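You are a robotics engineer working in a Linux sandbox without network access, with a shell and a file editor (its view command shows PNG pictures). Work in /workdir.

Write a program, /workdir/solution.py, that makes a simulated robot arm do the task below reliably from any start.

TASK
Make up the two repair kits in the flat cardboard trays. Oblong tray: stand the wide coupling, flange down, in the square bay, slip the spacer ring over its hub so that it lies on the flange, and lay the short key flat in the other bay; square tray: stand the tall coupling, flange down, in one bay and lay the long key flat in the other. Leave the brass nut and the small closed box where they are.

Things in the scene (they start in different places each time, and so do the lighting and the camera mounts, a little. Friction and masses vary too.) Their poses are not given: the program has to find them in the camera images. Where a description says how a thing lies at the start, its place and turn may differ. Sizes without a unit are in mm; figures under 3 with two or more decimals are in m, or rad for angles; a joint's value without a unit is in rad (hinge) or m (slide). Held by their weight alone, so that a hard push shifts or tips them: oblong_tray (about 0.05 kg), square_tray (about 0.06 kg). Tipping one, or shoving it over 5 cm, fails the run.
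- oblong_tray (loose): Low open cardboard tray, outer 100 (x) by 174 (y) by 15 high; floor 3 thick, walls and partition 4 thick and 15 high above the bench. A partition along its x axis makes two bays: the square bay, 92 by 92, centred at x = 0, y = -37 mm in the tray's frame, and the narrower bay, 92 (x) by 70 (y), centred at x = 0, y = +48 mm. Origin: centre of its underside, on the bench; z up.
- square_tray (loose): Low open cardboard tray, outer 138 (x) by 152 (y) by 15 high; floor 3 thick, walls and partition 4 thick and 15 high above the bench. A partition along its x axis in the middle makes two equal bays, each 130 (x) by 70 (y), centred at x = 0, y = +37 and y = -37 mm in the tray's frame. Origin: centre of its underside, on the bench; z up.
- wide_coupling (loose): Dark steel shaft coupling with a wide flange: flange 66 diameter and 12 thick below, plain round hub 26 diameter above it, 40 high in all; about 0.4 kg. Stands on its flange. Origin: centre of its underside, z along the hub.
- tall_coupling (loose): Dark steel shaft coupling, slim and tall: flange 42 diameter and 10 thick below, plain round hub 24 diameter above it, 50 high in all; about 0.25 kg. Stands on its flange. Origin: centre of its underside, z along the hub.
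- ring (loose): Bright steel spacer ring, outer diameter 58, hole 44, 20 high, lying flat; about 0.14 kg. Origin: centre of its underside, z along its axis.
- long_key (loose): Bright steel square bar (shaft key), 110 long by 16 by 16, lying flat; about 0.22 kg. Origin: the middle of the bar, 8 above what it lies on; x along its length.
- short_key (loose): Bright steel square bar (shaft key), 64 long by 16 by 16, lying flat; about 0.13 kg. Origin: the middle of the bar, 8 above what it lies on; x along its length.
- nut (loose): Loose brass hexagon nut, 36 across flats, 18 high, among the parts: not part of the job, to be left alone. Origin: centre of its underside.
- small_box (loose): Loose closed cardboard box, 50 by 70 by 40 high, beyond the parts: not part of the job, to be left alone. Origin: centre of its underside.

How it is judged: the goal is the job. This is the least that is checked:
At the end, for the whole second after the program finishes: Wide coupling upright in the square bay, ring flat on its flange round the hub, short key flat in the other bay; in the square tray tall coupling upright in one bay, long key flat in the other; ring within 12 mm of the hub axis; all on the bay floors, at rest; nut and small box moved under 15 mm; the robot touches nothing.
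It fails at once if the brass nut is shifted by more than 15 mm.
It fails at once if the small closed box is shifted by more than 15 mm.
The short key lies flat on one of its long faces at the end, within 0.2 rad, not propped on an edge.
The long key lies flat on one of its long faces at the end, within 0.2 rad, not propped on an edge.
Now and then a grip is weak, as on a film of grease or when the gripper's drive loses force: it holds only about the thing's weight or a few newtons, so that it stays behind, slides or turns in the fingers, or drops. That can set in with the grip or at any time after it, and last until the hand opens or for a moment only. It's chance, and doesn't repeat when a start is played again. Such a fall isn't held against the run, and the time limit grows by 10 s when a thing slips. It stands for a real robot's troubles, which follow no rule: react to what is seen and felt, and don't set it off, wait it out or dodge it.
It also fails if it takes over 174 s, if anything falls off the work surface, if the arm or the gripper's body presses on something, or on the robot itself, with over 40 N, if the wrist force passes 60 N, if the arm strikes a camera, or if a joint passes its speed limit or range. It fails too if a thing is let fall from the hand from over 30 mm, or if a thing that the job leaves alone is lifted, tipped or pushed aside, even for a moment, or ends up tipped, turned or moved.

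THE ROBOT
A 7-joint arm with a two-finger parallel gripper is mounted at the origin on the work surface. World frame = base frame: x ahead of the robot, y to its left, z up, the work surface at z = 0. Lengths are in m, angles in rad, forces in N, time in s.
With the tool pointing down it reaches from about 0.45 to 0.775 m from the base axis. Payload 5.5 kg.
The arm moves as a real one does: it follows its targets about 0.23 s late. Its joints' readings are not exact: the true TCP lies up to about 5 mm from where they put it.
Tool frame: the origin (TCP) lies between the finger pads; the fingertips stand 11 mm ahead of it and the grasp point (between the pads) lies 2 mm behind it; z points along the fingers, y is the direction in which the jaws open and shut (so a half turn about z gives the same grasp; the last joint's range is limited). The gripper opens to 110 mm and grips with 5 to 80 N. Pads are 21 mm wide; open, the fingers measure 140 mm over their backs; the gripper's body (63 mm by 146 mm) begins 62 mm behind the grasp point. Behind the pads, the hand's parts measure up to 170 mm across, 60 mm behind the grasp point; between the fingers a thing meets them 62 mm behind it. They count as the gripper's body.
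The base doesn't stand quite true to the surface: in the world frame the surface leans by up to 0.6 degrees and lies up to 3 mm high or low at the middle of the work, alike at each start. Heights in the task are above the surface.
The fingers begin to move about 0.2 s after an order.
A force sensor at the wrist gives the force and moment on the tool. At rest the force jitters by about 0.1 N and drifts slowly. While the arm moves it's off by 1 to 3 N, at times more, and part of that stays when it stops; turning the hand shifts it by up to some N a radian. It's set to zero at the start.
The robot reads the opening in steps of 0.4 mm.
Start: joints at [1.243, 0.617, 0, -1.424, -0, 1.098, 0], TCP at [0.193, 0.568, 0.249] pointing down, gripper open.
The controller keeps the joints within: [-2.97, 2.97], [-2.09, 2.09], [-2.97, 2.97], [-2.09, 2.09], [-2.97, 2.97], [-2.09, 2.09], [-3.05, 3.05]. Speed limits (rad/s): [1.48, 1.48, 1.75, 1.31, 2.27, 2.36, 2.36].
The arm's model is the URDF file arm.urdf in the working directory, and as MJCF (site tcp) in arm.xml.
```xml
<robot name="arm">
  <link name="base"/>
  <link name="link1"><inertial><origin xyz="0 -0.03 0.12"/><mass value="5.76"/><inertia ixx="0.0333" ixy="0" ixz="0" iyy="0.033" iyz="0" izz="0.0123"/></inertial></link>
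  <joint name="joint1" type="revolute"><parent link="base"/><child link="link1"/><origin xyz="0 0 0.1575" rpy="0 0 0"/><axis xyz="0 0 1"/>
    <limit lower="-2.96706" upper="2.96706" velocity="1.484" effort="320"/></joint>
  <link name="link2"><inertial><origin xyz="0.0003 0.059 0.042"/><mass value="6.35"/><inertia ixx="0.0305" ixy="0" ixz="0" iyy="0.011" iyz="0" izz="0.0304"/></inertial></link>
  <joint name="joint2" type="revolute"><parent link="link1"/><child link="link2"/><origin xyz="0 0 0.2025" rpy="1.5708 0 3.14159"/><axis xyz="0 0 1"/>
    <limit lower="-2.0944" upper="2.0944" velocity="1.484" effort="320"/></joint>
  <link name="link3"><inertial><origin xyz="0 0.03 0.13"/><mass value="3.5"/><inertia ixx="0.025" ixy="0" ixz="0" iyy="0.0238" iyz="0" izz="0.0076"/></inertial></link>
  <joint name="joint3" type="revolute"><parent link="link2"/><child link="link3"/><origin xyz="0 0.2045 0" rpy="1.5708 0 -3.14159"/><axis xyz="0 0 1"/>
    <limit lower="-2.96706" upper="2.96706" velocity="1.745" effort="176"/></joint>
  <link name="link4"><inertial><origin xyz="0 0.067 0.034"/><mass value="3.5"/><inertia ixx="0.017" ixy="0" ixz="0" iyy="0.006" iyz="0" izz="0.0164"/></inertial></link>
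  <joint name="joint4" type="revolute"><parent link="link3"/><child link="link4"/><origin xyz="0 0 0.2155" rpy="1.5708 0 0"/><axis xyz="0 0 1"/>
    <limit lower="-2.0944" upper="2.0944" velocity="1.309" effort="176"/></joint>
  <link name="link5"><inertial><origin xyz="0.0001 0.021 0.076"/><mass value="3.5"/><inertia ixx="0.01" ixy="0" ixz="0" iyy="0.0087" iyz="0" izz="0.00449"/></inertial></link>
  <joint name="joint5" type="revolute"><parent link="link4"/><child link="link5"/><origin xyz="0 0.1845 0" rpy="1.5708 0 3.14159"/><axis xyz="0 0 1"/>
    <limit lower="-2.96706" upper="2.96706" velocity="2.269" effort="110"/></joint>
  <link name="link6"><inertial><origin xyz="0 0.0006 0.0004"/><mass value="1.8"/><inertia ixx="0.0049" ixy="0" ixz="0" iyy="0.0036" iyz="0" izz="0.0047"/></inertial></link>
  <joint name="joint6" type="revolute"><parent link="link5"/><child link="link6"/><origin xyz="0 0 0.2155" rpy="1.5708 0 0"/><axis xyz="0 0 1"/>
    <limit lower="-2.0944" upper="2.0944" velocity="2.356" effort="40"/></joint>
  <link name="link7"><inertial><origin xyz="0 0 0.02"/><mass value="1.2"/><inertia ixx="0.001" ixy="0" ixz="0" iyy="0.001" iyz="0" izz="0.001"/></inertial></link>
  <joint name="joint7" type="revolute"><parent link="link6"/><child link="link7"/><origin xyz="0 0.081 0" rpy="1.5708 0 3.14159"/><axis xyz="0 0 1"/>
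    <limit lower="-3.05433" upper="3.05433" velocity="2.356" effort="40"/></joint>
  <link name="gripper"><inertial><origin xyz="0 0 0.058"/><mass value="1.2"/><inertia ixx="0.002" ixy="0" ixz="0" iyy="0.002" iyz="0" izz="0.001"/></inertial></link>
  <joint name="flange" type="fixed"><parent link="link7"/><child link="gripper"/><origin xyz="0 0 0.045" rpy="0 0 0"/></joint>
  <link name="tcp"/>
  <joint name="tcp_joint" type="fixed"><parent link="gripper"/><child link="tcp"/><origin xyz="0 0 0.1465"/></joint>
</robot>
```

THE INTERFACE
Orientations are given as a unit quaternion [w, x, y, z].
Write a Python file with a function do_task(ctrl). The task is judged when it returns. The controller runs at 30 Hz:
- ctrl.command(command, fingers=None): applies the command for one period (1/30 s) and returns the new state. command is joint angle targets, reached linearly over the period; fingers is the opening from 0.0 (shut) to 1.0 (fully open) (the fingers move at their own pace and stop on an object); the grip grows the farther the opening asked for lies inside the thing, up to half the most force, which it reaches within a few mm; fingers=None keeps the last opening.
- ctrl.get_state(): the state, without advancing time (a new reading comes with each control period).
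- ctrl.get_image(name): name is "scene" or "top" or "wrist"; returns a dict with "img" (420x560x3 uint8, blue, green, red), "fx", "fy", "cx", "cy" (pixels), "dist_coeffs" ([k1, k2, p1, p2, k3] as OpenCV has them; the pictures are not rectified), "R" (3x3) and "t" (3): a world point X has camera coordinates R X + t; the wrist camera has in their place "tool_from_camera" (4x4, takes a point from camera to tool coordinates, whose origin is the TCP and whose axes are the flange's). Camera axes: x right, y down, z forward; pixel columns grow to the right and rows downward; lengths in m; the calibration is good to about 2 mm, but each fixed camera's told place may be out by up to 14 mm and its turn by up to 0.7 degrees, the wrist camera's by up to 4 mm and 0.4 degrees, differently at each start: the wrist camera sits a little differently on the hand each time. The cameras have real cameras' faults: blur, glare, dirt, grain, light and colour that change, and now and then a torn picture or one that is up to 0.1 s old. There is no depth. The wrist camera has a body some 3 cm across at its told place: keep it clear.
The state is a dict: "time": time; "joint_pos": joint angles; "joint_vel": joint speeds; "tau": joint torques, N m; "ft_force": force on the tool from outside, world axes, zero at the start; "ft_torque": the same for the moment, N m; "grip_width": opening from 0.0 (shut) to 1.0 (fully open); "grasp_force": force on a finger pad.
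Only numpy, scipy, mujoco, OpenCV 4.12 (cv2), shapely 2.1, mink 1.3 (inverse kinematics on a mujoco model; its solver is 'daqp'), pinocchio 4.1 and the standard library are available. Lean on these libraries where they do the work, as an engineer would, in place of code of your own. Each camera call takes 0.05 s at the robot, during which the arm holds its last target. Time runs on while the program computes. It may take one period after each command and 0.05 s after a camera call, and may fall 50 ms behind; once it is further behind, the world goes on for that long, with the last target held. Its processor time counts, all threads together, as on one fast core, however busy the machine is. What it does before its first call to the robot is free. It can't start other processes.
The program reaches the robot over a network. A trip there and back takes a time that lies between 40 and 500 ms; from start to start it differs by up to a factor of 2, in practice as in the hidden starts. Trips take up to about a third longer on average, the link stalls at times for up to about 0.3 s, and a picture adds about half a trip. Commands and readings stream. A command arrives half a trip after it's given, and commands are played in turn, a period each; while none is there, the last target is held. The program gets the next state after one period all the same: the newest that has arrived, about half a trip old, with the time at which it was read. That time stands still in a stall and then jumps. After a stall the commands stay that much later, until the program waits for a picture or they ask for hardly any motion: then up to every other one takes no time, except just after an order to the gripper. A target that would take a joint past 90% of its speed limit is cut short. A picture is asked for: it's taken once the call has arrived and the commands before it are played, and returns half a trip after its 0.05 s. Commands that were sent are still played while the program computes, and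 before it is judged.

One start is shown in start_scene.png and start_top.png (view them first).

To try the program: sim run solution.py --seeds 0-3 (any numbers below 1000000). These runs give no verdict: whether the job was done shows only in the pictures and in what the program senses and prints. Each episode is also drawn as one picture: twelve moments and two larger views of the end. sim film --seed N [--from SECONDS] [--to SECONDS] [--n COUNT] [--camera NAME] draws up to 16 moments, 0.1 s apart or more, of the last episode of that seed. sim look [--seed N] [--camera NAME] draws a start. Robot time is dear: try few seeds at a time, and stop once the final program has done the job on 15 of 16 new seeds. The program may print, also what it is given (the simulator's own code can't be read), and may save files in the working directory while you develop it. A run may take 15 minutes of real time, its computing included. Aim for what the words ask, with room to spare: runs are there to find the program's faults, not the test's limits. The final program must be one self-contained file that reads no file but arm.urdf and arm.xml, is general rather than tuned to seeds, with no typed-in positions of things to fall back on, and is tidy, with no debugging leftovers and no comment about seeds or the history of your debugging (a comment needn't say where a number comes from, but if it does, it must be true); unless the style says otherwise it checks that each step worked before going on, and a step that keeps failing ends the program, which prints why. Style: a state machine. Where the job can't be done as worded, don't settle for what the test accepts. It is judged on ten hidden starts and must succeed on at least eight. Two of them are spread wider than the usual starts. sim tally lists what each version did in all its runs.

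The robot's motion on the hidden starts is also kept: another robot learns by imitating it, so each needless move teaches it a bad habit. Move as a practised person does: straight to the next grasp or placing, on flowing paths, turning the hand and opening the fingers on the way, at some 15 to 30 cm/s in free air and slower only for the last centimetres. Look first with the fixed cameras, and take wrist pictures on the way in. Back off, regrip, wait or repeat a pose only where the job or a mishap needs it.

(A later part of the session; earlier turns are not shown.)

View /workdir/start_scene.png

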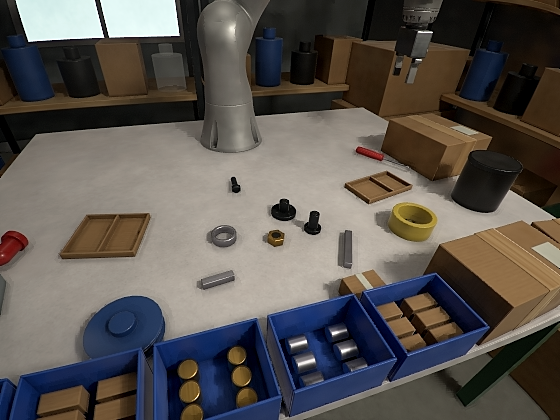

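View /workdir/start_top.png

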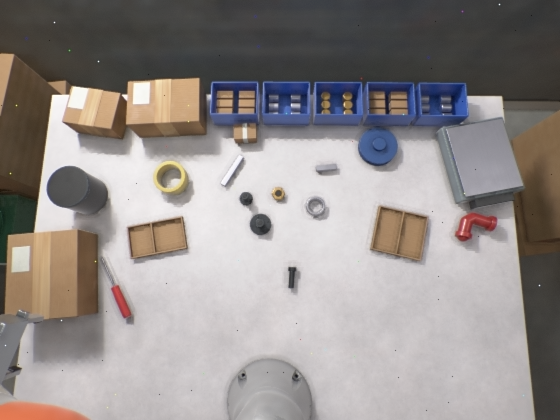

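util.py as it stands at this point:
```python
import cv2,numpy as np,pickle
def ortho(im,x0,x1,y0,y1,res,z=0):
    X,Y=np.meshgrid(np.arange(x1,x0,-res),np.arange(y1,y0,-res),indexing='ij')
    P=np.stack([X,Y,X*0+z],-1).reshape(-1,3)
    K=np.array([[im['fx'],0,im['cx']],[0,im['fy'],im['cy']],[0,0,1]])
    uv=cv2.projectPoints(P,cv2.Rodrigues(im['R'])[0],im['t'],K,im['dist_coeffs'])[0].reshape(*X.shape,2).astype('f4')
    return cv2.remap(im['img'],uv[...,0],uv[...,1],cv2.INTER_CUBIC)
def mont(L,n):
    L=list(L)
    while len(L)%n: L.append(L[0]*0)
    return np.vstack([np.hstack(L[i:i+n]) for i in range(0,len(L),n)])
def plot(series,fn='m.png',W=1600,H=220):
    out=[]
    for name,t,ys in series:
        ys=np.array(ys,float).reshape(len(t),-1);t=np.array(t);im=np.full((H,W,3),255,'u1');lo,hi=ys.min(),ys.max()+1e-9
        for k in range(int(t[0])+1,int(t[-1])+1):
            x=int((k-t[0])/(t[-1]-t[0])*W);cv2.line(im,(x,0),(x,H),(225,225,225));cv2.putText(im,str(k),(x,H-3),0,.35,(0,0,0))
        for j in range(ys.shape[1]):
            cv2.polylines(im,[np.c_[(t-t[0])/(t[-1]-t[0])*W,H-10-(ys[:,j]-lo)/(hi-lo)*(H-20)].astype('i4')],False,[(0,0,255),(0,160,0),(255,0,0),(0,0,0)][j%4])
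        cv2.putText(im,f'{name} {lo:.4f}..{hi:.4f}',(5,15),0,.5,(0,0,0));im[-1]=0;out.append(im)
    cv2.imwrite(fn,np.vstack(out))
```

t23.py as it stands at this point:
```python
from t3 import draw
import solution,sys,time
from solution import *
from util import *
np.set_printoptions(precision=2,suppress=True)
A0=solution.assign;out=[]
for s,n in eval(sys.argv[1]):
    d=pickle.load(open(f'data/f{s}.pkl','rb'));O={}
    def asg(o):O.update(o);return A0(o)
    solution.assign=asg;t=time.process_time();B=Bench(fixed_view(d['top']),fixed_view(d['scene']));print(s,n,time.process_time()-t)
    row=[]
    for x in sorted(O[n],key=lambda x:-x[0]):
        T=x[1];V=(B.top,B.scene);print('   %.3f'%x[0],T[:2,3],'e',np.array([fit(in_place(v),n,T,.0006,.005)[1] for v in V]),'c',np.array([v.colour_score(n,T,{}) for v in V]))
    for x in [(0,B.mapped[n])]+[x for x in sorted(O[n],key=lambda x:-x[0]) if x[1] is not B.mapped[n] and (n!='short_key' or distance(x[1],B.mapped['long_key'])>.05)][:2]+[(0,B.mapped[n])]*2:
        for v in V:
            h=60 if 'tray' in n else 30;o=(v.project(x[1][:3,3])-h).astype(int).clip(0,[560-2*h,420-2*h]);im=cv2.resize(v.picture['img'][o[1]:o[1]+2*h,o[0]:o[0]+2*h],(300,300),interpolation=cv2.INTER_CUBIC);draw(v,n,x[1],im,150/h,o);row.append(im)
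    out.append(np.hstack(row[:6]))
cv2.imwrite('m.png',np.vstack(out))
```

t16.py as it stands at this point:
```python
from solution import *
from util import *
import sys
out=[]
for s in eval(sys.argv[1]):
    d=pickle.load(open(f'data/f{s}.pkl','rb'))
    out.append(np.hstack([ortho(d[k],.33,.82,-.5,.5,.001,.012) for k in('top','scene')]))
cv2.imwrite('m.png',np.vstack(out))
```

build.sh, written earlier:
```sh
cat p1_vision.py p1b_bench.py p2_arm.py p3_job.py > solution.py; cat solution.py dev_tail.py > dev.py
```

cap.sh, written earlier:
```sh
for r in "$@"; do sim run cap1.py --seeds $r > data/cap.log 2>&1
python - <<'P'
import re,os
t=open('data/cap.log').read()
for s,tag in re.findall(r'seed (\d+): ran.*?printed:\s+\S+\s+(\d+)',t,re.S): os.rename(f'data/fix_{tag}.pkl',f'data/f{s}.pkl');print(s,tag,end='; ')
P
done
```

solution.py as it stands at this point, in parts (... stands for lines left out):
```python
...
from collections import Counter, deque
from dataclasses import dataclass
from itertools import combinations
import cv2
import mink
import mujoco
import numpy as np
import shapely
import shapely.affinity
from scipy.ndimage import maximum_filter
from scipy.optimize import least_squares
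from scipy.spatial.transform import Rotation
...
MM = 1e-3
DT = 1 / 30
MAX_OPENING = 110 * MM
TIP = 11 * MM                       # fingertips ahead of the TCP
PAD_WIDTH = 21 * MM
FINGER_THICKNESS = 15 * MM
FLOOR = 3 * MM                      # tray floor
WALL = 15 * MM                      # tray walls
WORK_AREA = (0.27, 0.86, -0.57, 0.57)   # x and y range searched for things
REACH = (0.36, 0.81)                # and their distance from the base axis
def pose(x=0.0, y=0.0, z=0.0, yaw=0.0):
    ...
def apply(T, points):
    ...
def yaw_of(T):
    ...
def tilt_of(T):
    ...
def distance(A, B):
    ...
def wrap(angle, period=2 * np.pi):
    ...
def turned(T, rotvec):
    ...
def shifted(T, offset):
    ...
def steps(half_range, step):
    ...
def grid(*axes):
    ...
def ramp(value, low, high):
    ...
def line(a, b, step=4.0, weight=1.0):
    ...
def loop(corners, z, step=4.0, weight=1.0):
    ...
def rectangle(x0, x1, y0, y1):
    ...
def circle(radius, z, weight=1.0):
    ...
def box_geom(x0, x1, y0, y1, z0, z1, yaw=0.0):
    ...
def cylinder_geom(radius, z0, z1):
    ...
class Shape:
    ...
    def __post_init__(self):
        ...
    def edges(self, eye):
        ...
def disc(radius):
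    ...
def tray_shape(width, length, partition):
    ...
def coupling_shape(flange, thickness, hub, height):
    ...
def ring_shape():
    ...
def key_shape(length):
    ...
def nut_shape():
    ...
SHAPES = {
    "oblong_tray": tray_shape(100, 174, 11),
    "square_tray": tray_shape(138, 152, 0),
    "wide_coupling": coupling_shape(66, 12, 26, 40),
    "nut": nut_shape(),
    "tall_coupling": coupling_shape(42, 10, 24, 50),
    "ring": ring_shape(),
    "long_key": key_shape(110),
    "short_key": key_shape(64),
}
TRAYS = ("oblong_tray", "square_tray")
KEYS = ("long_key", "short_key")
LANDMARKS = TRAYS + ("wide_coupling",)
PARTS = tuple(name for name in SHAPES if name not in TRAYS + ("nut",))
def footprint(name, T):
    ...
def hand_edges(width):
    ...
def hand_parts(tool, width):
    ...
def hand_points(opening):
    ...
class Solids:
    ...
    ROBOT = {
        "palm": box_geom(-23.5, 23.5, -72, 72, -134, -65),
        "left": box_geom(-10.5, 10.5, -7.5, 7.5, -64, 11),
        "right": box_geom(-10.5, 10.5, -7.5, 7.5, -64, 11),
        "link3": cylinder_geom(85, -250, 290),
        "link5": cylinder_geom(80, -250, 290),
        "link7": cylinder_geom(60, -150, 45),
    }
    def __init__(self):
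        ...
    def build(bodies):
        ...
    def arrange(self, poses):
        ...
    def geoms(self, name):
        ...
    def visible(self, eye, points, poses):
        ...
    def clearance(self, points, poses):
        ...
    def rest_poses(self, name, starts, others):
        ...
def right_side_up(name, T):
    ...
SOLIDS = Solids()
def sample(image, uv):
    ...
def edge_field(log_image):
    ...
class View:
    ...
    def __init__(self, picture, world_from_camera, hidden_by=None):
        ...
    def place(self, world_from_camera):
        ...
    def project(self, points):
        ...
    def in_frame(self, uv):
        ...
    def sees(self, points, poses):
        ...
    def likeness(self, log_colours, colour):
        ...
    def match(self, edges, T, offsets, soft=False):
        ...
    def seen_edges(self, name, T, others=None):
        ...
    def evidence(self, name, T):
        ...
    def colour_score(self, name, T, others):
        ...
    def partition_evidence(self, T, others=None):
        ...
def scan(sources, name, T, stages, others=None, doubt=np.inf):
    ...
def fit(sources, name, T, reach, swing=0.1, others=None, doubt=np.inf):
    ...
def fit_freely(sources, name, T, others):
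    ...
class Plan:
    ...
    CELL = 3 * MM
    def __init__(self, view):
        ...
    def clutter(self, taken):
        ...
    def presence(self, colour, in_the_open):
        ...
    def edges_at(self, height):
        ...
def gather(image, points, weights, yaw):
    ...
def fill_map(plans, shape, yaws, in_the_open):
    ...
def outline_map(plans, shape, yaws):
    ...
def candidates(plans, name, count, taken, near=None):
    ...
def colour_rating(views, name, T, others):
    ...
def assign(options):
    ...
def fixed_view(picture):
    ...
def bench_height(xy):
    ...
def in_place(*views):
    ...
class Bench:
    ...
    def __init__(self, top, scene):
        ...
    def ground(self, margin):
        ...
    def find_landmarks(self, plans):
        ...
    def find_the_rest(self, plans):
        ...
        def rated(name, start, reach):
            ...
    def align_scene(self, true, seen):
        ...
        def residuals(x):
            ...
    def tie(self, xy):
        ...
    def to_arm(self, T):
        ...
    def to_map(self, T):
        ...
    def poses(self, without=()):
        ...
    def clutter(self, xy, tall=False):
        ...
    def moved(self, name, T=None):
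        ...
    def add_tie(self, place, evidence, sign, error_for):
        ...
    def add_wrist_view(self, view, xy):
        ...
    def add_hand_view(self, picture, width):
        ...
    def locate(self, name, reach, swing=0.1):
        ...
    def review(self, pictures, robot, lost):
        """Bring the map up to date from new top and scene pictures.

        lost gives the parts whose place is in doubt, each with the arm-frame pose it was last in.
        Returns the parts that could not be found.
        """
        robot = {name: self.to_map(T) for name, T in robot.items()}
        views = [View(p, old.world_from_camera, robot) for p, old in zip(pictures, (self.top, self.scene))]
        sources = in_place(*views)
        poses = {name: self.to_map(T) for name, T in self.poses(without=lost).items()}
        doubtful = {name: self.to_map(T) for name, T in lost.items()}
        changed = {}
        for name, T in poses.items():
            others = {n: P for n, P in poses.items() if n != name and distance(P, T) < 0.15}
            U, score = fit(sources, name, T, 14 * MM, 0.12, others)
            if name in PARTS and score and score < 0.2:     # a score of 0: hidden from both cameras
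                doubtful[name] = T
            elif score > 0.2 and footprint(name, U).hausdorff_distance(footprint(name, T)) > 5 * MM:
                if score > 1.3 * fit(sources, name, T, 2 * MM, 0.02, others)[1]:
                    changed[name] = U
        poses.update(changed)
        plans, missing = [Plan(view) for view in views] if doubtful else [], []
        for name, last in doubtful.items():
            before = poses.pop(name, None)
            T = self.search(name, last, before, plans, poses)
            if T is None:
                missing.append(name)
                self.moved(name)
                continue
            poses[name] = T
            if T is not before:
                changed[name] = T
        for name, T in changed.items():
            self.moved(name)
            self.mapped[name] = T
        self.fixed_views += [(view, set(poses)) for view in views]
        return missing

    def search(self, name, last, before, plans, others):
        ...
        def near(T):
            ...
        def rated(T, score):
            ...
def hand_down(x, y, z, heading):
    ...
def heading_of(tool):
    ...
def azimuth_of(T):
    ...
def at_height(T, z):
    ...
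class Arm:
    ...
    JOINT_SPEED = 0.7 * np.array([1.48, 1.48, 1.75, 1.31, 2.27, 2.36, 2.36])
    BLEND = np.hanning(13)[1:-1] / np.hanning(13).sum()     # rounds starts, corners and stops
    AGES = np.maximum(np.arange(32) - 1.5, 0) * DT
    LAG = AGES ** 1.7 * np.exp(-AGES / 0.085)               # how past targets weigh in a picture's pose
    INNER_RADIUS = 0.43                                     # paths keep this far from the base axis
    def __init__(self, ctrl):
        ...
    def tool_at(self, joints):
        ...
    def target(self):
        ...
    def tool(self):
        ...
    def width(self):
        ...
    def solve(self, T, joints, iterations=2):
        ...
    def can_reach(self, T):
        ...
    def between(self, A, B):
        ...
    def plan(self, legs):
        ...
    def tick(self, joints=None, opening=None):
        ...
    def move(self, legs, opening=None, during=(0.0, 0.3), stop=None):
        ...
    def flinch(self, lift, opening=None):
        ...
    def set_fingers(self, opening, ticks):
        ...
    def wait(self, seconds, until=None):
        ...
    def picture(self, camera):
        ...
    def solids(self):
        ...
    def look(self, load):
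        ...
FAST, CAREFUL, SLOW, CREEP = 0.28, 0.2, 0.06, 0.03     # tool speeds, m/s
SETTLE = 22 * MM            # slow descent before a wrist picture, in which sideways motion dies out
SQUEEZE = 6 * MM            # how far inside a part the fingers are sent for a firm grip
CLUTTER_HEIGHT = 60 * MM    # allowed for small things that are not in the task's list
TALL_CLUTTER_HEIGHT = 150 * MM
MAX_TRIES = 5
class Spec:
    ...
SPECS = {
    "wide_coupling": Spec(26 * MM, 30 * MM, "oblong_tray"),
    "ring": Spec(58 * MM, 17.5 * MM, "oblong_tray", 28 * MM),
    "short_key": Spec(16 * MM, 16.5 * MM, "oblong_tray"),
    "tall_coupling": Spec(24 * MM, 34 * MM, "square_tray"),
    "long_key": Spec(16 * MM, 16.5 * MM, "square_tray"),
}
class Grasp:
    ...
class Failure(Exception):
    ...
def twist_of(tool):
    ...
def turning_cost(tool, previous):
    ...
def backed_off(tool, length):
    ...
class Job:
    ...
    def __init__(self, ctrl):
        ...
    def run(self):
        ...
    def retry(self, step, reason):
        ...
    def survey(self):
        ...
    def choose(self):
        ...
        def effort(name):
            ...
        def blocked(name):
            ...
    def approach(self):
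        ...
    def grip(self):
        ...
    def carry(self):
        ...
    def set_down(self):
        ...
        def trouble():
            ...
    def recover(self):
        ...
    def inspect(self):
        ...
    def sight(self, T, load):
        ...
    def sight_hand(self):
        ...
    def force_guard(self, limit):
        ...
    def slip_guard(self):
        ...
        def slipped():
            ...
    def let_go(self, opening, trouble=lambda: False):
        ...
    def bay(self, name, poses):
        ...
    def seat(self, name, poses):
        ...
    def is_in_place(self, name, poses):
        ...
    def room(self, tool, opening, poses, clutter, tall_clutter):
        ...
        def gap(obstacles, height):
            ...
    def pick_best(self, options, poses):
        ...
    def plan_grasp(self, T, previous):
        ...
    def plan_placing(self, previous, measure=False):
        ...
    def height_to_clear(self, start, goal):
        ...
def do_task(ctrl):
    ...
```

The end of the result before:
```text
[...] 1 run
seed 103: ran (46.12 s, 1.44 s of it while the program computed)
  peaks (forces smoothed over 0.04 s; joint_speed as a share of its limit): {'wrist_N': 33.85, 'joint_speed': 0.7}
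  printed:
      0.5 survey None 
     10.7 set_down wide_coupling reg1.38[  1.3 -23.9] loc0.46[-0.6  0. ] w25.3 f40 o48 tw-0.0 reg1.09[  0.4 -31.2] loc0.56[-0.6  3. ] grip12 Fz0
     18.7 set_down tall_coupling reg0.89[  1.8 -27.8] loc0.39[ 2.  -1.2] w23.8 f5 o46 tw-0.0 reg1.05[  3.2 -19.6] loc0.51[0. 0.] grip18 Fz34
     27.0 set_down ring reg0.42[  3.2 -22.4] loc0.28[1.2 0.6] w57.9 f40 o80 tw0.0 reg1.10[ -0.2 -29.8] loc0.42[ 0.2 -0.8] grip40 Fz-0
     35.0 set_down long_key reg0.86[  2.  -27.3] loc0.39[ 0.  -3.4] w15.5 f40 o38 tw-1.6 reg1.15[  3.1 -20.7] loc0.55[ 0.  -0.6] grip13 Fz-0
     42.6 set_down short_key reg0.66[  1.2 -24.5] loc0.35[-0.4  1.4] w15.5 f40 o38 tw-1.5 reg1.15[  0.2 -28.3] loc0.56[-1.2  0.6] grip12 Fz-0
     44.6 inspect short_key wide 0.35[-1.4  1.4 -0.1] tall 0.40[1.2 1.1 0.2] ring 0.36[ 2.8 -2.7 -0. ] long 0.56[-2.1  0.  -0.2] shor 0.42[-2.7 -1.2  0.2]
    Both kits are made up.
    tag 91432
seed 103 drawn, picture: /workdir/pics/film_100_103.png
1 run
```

```bash
cd /workdir && cat t9.py; python t9.py 91432 13.0 19.2 3
```

```text
import sys
from solution import *
from util import *
from t3 import Play
np.set_printoptions(suppress=True,precision=1,linewidth=220)
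tag=sys.argv[1];log,pics,EV=pickle.load(open(f'data/r_{tag}.pkl','rb'));arm=Arm(Play(pics))
a,b=map(float,sys.argv[2:4]);st=int(sys.argv[4])
for i,l in enumerate(log):
    if a<l['time']<b:
        for e in EV:
            if e[2]==i:print('--',e[:2])
        if i%st==0:print('%.2f'%l['time'],arm.tool_at(l['joint_pos'])[:3,3]*1e3,'zc%.1f cmd%.2f w%.2f gf%.1f'%(arm.tool_at(l['q'])[2,3]*1e3,l['f']*110,l['grip_width']*110,l['grasp_force']),l['ft_force'])
13.09 [687.5 -91.6 100.8] zc86.1 cmd46.00 w46.15 gf0.0 [-0.4 -0.5 -0. ]
13.19 [687.7 -91.6 100.2] zc67.8 cmd46.00 w46.15 gf0.0 [-0.8 -0.3  0.6]
13.29 [688.2 -91.8  97. ] zc51.1 cmd46.00 w46.15 gf0.0 [-0.6 -0.2  1.7]
13.39 [689.2 -92.   88.6] zc41.0 cmd46.00 w46.15 gf0.0 [-0.6 -0.2  1. ]
13.49 [690.  -92.2  75.5] zc36.7 cmd46.00 w46.15 gf0.0 [-1.  -0.4  0.2]
13.59 [690.4 -92.3  61.6] zc35.6 cmd46.00 w46.15 gf0.0 [-0.5 -0.8 -1. ]
13.69 [690.4 -92.4  50.5] zc35.6 cmd46.00 w46.15 gf0.0 [-0.1 -0.9 -0.9]
13.79 [690.4 -92.4  43.2] zc35.6 cmd42.00 w46.15 gf0.0 [-0.4 -0.4 -1.3]
13.89 [690.4 -92.4  39.2] zc35.6 cmd30.00 w46.15 gf0.0 [-0.5 -0.5 -0.8]
13.99 [690.4 -92.4  37.2] zc35.6 cmd18.00 w46.15 gf0.0 [-0.8 -0.4 -0.5]
14.09 [690.5 -92.4  36.3] zc35.6 cmd18.00 w46.15 gf0.0 [-0.6 -0.3 -0.3]
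14.19 [690.5 -92.4  35.9] zc35.6 cmd18.00 w38.21 gf0.0 [-0.6 -0.5 -0.2]
14.29 [690.5 -92.4  35.7] zc35.6 cmd18.00 w26.86 gf1.5 [-0.6  0.6  1.3]
-- ('grip', 'tall_coupling')
14.32 [690.5 -92.4  35.7] zc36.0 cmd18.00 w23.83 gf4.6 [-0.7 -0.5  0.9]
14.49 [690.5 -92.4  35.7] zc41.4 cmd18.00 w23.08 gf40.0 [-1.6 -0.   3.1]
14.59 [690.5 -92.4  35.7] zc56.0 cmd18.00 w23.08 gf40.0 [-1.6 -0.   3.3]
14.69 [690.4 -92.4  35.8] zc74.8 cmd18.00 w23.08 gf40.0 [-0.6 -0.6 -1.8]
14.79 [690.3 -92.4  37.3] zc88.4 cmd18.00 w23.08 gf40.0 [-0.6 -0.3 -3.7]
14.89 [690.3 -92.4  43.4] zc92.9 cmd18.00 w23.08 gf40.0 [-0.4 -0.6 -4.3]
14.99 [690.4 -92.1  55. ] zc93.2 cmd18.00 w23.08 gf40.0 [ 0.4 -1.2 -3. ]
15.09 [689.6 -89.5  68.8] zc93.2 cmd18.00 w23.08 gf40.0 [ 0.2 -2.  -1.7]
15.19 [686.5 -80.4  80.1] zc93.2 cmd18.00 w23.45 gf19.4 [-0.2 -2.8 -0.7]
15.29 [680.7 -64.   86.8] zc93.2 cmd18.00 w23.08 gf40.0 [ 0.  -1.6 -1.3]
15.39 [672.8 -42.5  90.2] zc93.2 cmd18.00 w23.08 gf40.0 [-0.2 -0.9 -1.5]
15.49 [664.  -18.5  91.8] zc93.2 cmd18.00 w23.08 gf40.0 [-0.5 -0.6 -1.1]
15.59 [654.5   6.7  92.6] zc93.2 cmd18.00 w23.08 gf40.0 [-1.9  0.3 -2. ]
15.69 [644.7  32.4  92.9] zc93.2 cmd18.00 w23.08 gf40.0 [-0.8 -0.5 -1.8]
15.79 [634.8  58.4  93. ] zc93.2 cmd18.00 w23.08 gf40.0 [ 0.1 -0.3 -3. ]
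15.89 [624.8  84.4  93.1] zc93.2 cmd18.00 w23.08 gf40.0 [-0.6  0.1 -2.7]
15.99 [614.8 110.5  93.1] zc93.2 cmd18.00 w23.08 gf40.0 [-0.1 -0.8 -3. ]
16.09 [604.8 136.6  93.1] zc93.2 cmd18.00 w23.08 gf40.0 [-0.3 -0.6 -2.8]
16.19 [594.8 162.7  93.1] zc93.2 cmd18.00 w23.08 gf40.0 [-1.3 -0.5 -2.8]
16.29 [584.8 188.7  93.2] zc93.2 cmd18.00 w23.08 gf40.0 [ 0.1 -0.4 -2.4]
16.39 [574.8 214.8  93.2] zc93.0 cmd18.00 w23.08 gf40.0 [ 0.  -0.4 -1.1]
16.49 [564.8 240.9  93.2] zc91.2 cmd18.00 w23.08 gf40.0 [-0.1 -0.5 -1.9]
16.59 [554.9 267.   93.1] zc86.7 cmd18.00 w23.08 gf40.0 [-0.4 -0.3 -2.1]
16.69 [545.  292.8  93.1] zc80.8 cmd18.00 w23.08 gf40.0 [-0.   0.6 -2.8]
16.79 [535.7 316.4  92.5] zc75.3 cmd18.00 w23.08 gf40.0 [-0.1  0.9 -2.6]
16.89 [528.6 333.9  90.6] zc72.0 cmd18.00 w23.08 gf40.0 [-1.7  1.7 -2.1]
16.99 [524.2 344.1  86.9] zc71.2 cmd18.00 w23.08 gf40.0 [-1.6  1.5 -1.8]
-- ('carry', 'tall_coupling')
17.40 [520.1 353.1  72.7] zc71.2 cmd18.00 w23.08 gf40.0 [-0.4 -0.2 -2.6]
17.50 [520.  353.3  71.8] zc70.6 cmd18.00 w23.08 gf40.0 [-0.1 -0.2 -2.3]
17.60 [520.  353.4  71.5] zc66.8 cmd18.00 w23.08 gf40.0 [-0.3 -0.4 -2.2]
17.70 [520.  353.5  71.2] zc58.7 cmd23.13 w23.08 gf40.0 [-0.3 -0.3 -2. ]
17.80 [520.3 353.8  70.2] zc49.7 cmd23.13 w23.08 gf40.0 [-0.3 -0.3 -1.6]
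17.90 [520.9 354.4  67.2] zc43.6 cmd23.13 w23.08 gf40.0 [-0.4  0.2 -1.6]
18.00 [521.5 355.1  61.4] zc40.2 cmd23.13 w23.45 gf22.7 [-0.2 -0.6 -1.8]
18.10 [521.9 355.4  54.5] zc38.4 cmd23.13 w23.45 gf16.4 [-0.5 -0.4 -2.5]
18.20 [522.  355.6  48.4] zc37.8 cmd23.13 w23.45 gf16.4 [-0.2 -0.5 -2.5]
18.30 [522.1 355.7  43.9] zc37.8 cmd28.45 w23.45 gf16.4 [-0.1 -0.7 -2.9]
18.40 [522.6 356.2  41.8] zc37.8 cmd38.00 w23.45 gf16.7 [-4.5 -1.3 32.8]
18.50 [522.8 356.3  40.5] zc37.8 cmd38.00 w23.45 gf17.1 [-4.1 -1.2 34.2]
18.59 [522.8 356.4  39.8] zc37.8 cmd38.00 w23.45 gf17.1 [-3.3 -0.8 32.6]
-- ('set_down', 'tall_coupling')
18.70 [522.3 355.9  38.3] zc37.9 cmd38.00 w32.91 gf0.0 [-0.4 -0.5 -0.4]
18.80 [522.2 355.8  38. ] zc40.9 cmd38.00 w37.45 gf0.0 [-0.1 -0.3 -0.2]
18.90 [522.2 355.8  37.9] zc52.5 cmd38.00 w37.83 gf0.0 [-0.1 -0.2 -0.1]
19.00 [522.2 355.8  38.3] zc71.2 cmd38.00 w37.83 gf0.0 [-0.3 -0.1 -0.8]
19.10 [522.1 355.8  41.5] zc90.3 cmd38.00 w37.83 gf0.0 [-0.5 -0.3 -1.9]
```

```bash
cd /workdir && python - <<'E'
def sub(f,a,b):
    s=open(f).read();assert s.count(a)==1,(f,a,s.count(a));open(f,'w').write(s.replace(a,b))
sub('p1b_bench.py','''            if name in PARTS and score and score < 0.2:     # a score of 0: hidden from both cameras
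''','''            hidden = score == 0 or (name == "wide_coupling" and "ring" in others
                                    and distance(others["ring"], T) < 12 * MM)
            if name in PARTS and score < 0.2 and not hidden:
''')
E
sh build.sh; awk 'length>120' solution.py; python -m pyflakes solution.py; sim run solution.py --seeds 104-107 2>&1 | tail -30
```

```text
seed 104: ran (46.67 s, 1.48 s of it while the program computed)
  peaks (forces smoothed over 0.04 s; joint_speed as a share of its limit): {'wrist_N': 13.51, 'joint_speed': 0.65}
  printed:
    Both kits are made up.
seed 105: ran (49.93 s, 1.5 s of it while the program computed)
  peaks (forces smoothed over 0.04 s; joint_speed as a share of its limit): {'wrist_N': 5.76, 'joint_speed': 0.68}
  printed:
    ring: it stayed behind
    Both kits are made up.
seed 106: ran (53.19 s, 1.45 s of it while the program computed)
  peaks (forces smoothed over 0.04 s; joint_speed as a share of its limit): {'wrist_N': 5.93, 'joint_speed': 0.54}
  printed:
    tall_coupling: it stayed behind
    Both kits are made up.
seed 107: ran (51.98 s, 1.38 s of it while the program computed)
  peaks (forces smoothed over 0.04 s; joint_speed as a share of its limit): {'wrist_N': 6.54, 'joint_speed': 0.45}
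  printed:
    Both kits are made up.
seed 104 drawn, picture: /workdir/pics/film_104_104.png
seed 105 drawn, picture: /workdir/pics/film_104_105.png
seed 106 drawn, picture: /workdir/pics/film_104_106.png
seed 107 drawn, picture: /workdir/pics/film_104_107.png
4 run
```

```bash
cd /workdir && cat > ends.py <<'E'
import sys,cv2,numpy as np
from util import mont
out=[]
for f in sys.argv[1:]:
    im=cv2.imread(f);a=im[675:1035,:600];b=cv2.resize(im[815:995,690:1090],(800,360),interpolation=cv2.INTER_CUBIC);r=np.hstack([a,b]);cv2.putText(r,f[-7:-4],(5,50),0,1,(0,0,255),2);out.append(r)
cv2.imwrite('m.png',np.vstack(out))
E
python ends.py pics/film_104_10[4-7].png
```

View /workdir/m.png

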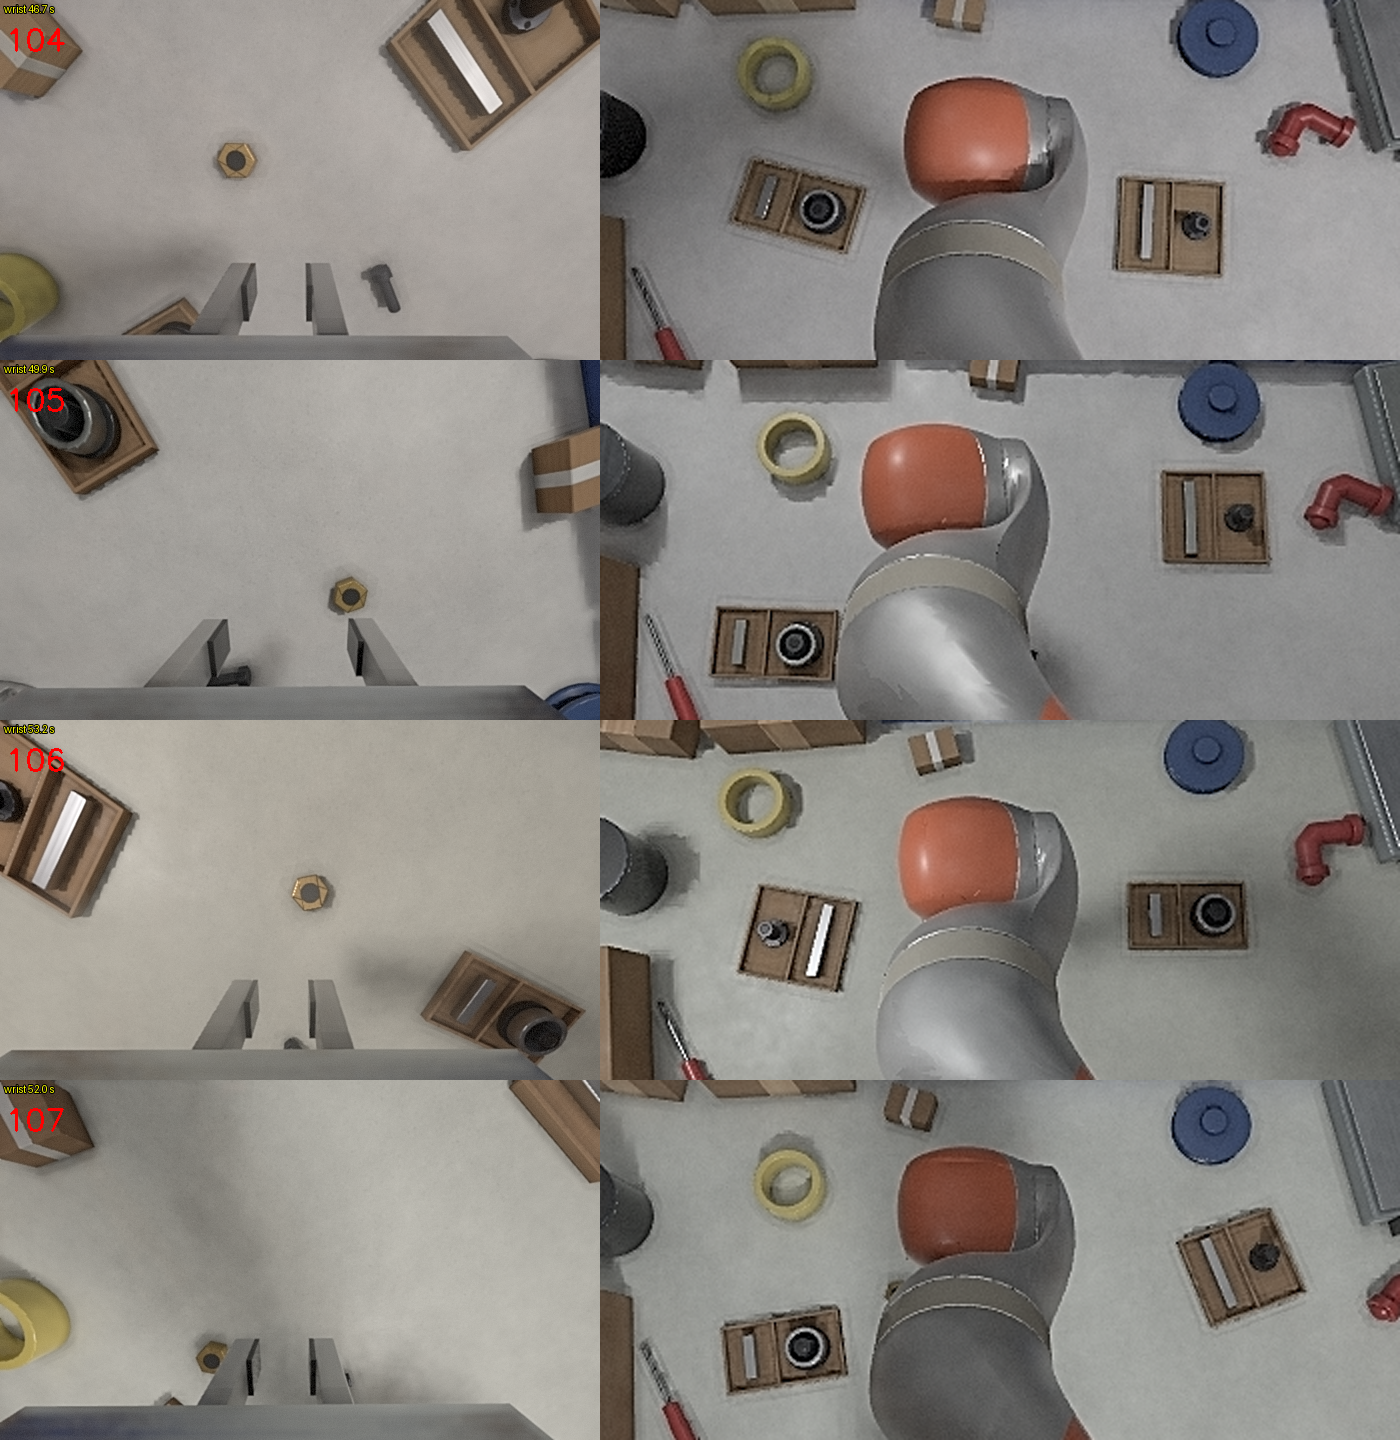

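```bash
cd /workdir && sim run solution.py --seeds 108-111 2>&1 | tee /tmp/o | tail -30; python ends.py $(grep -o '/workdir/pics/\S*png' /tmp/o)
```

View /workdir/m.png

```text
seed 108: ran (46.27 s, 1.34 s of it while the program computed)
  peaks (forces smoothed over 0.04 s; joint_speed as a share of its limit): {'wrist_N': 5.13, 'joint_speed': 0.68}
  printed:
    Both kits are made up.
seed 109: ran (33.0 s, 6.0 s of it while the program computed)
  peaks (forces smoothed over 0.04 s; joint_speed as a share of its limit): {'wrist_N': 19.88, 'joint_speed': 0.44}
  printed:
    wide_coupling: it stayed behind
    wide_coupling: it stayed behind
    wide_coupling: it is not to be seen there
    inspection: the cameras don't show wide_coupling
    inspection: the cameras don't show wide_coupling
    inspection: the cameras don't show wide_coupling
    inspection: the cameras don't show wide_coupling
    wide_coupling: it stayed behind
    wide_coupling: it stayed behind
    Stopped: wide_coupling failed 5 times, last because it stayed behind.
seed 110: ran (47.46 s, 1.53 s of it while the program computed)
  peaks (forces smoothed over 0.04 s; joint_speed as a share of its limit): {'wrist_N': 7.38, 'joint_speed': 0.69}
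  printed:
    Both kits are made up.
seed 111: ran (44.15 s, 1.54 s of it while the program computed)
  peaks (forces smoothed over 0.04 s; joint_speed as a share of its limit): {'wrist_N': 5.19, 'joint_speed': 0.67}
  printed:
    Both kits are made up.
seed 108 drawn, picture: /workdir/pics/film_108_108.png
seed 109 drawn, picture: /workdir/pics/film_108_109.png
seed 110 drawn, picture: /workdir/pics/film_108_110.png
seed 111 drawn, picture: /workdir/pics/film_108_111.png
4 run
```

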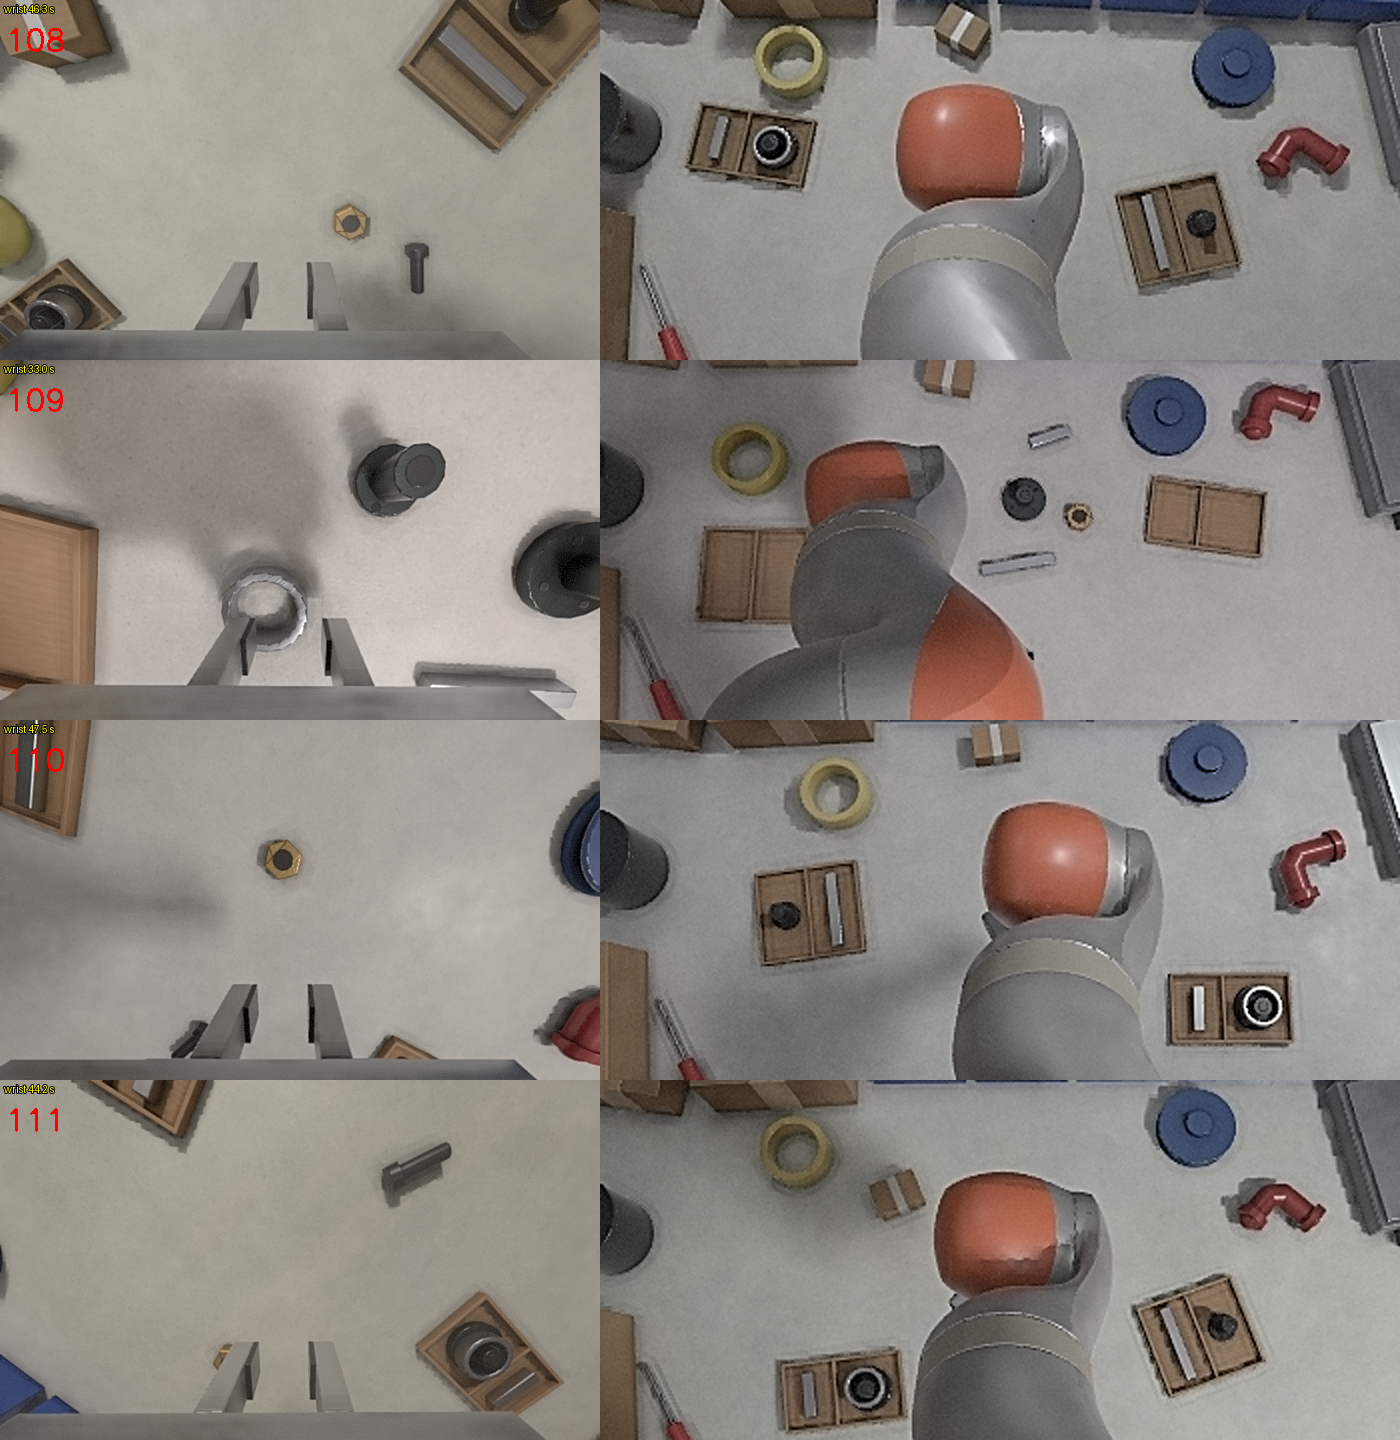

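```bash
cd /workdir && sh cap.sh 109; python t23.py "[(109,'wide_coupling'),(109,'ring')]"; cp m.png m2.png; python t16.py "[109]"; python -c "
import cv2,numpy as np
a,b=cv2.imread('m.png'),cv2.imread('m2.png');cv2.imwrite('m.png',np.vstack([cv2.resize(a,(1800,441)),b]))"
```

View /workdir/m.png

```text
109 705132; 109 wide_coupling 2.9778238640000003
   0.019 [0.53 0.08] e [0.45 0.18] c [0.36 0.03]
   0.007 [0.6  0.08] e [0.18 0.13] c [0.48 0.49]
109 ring 3.395594987
   0.071 [ 0.57 -0.15] e [0.28 0.13] c [1.   0.71]
   0.045 [ 0.71 -0.11] e [0.07 0.08] c [1. 1.]
   0.009 [0.64 0.34] e [0.33 0.05] c [0.96 0.04]
```

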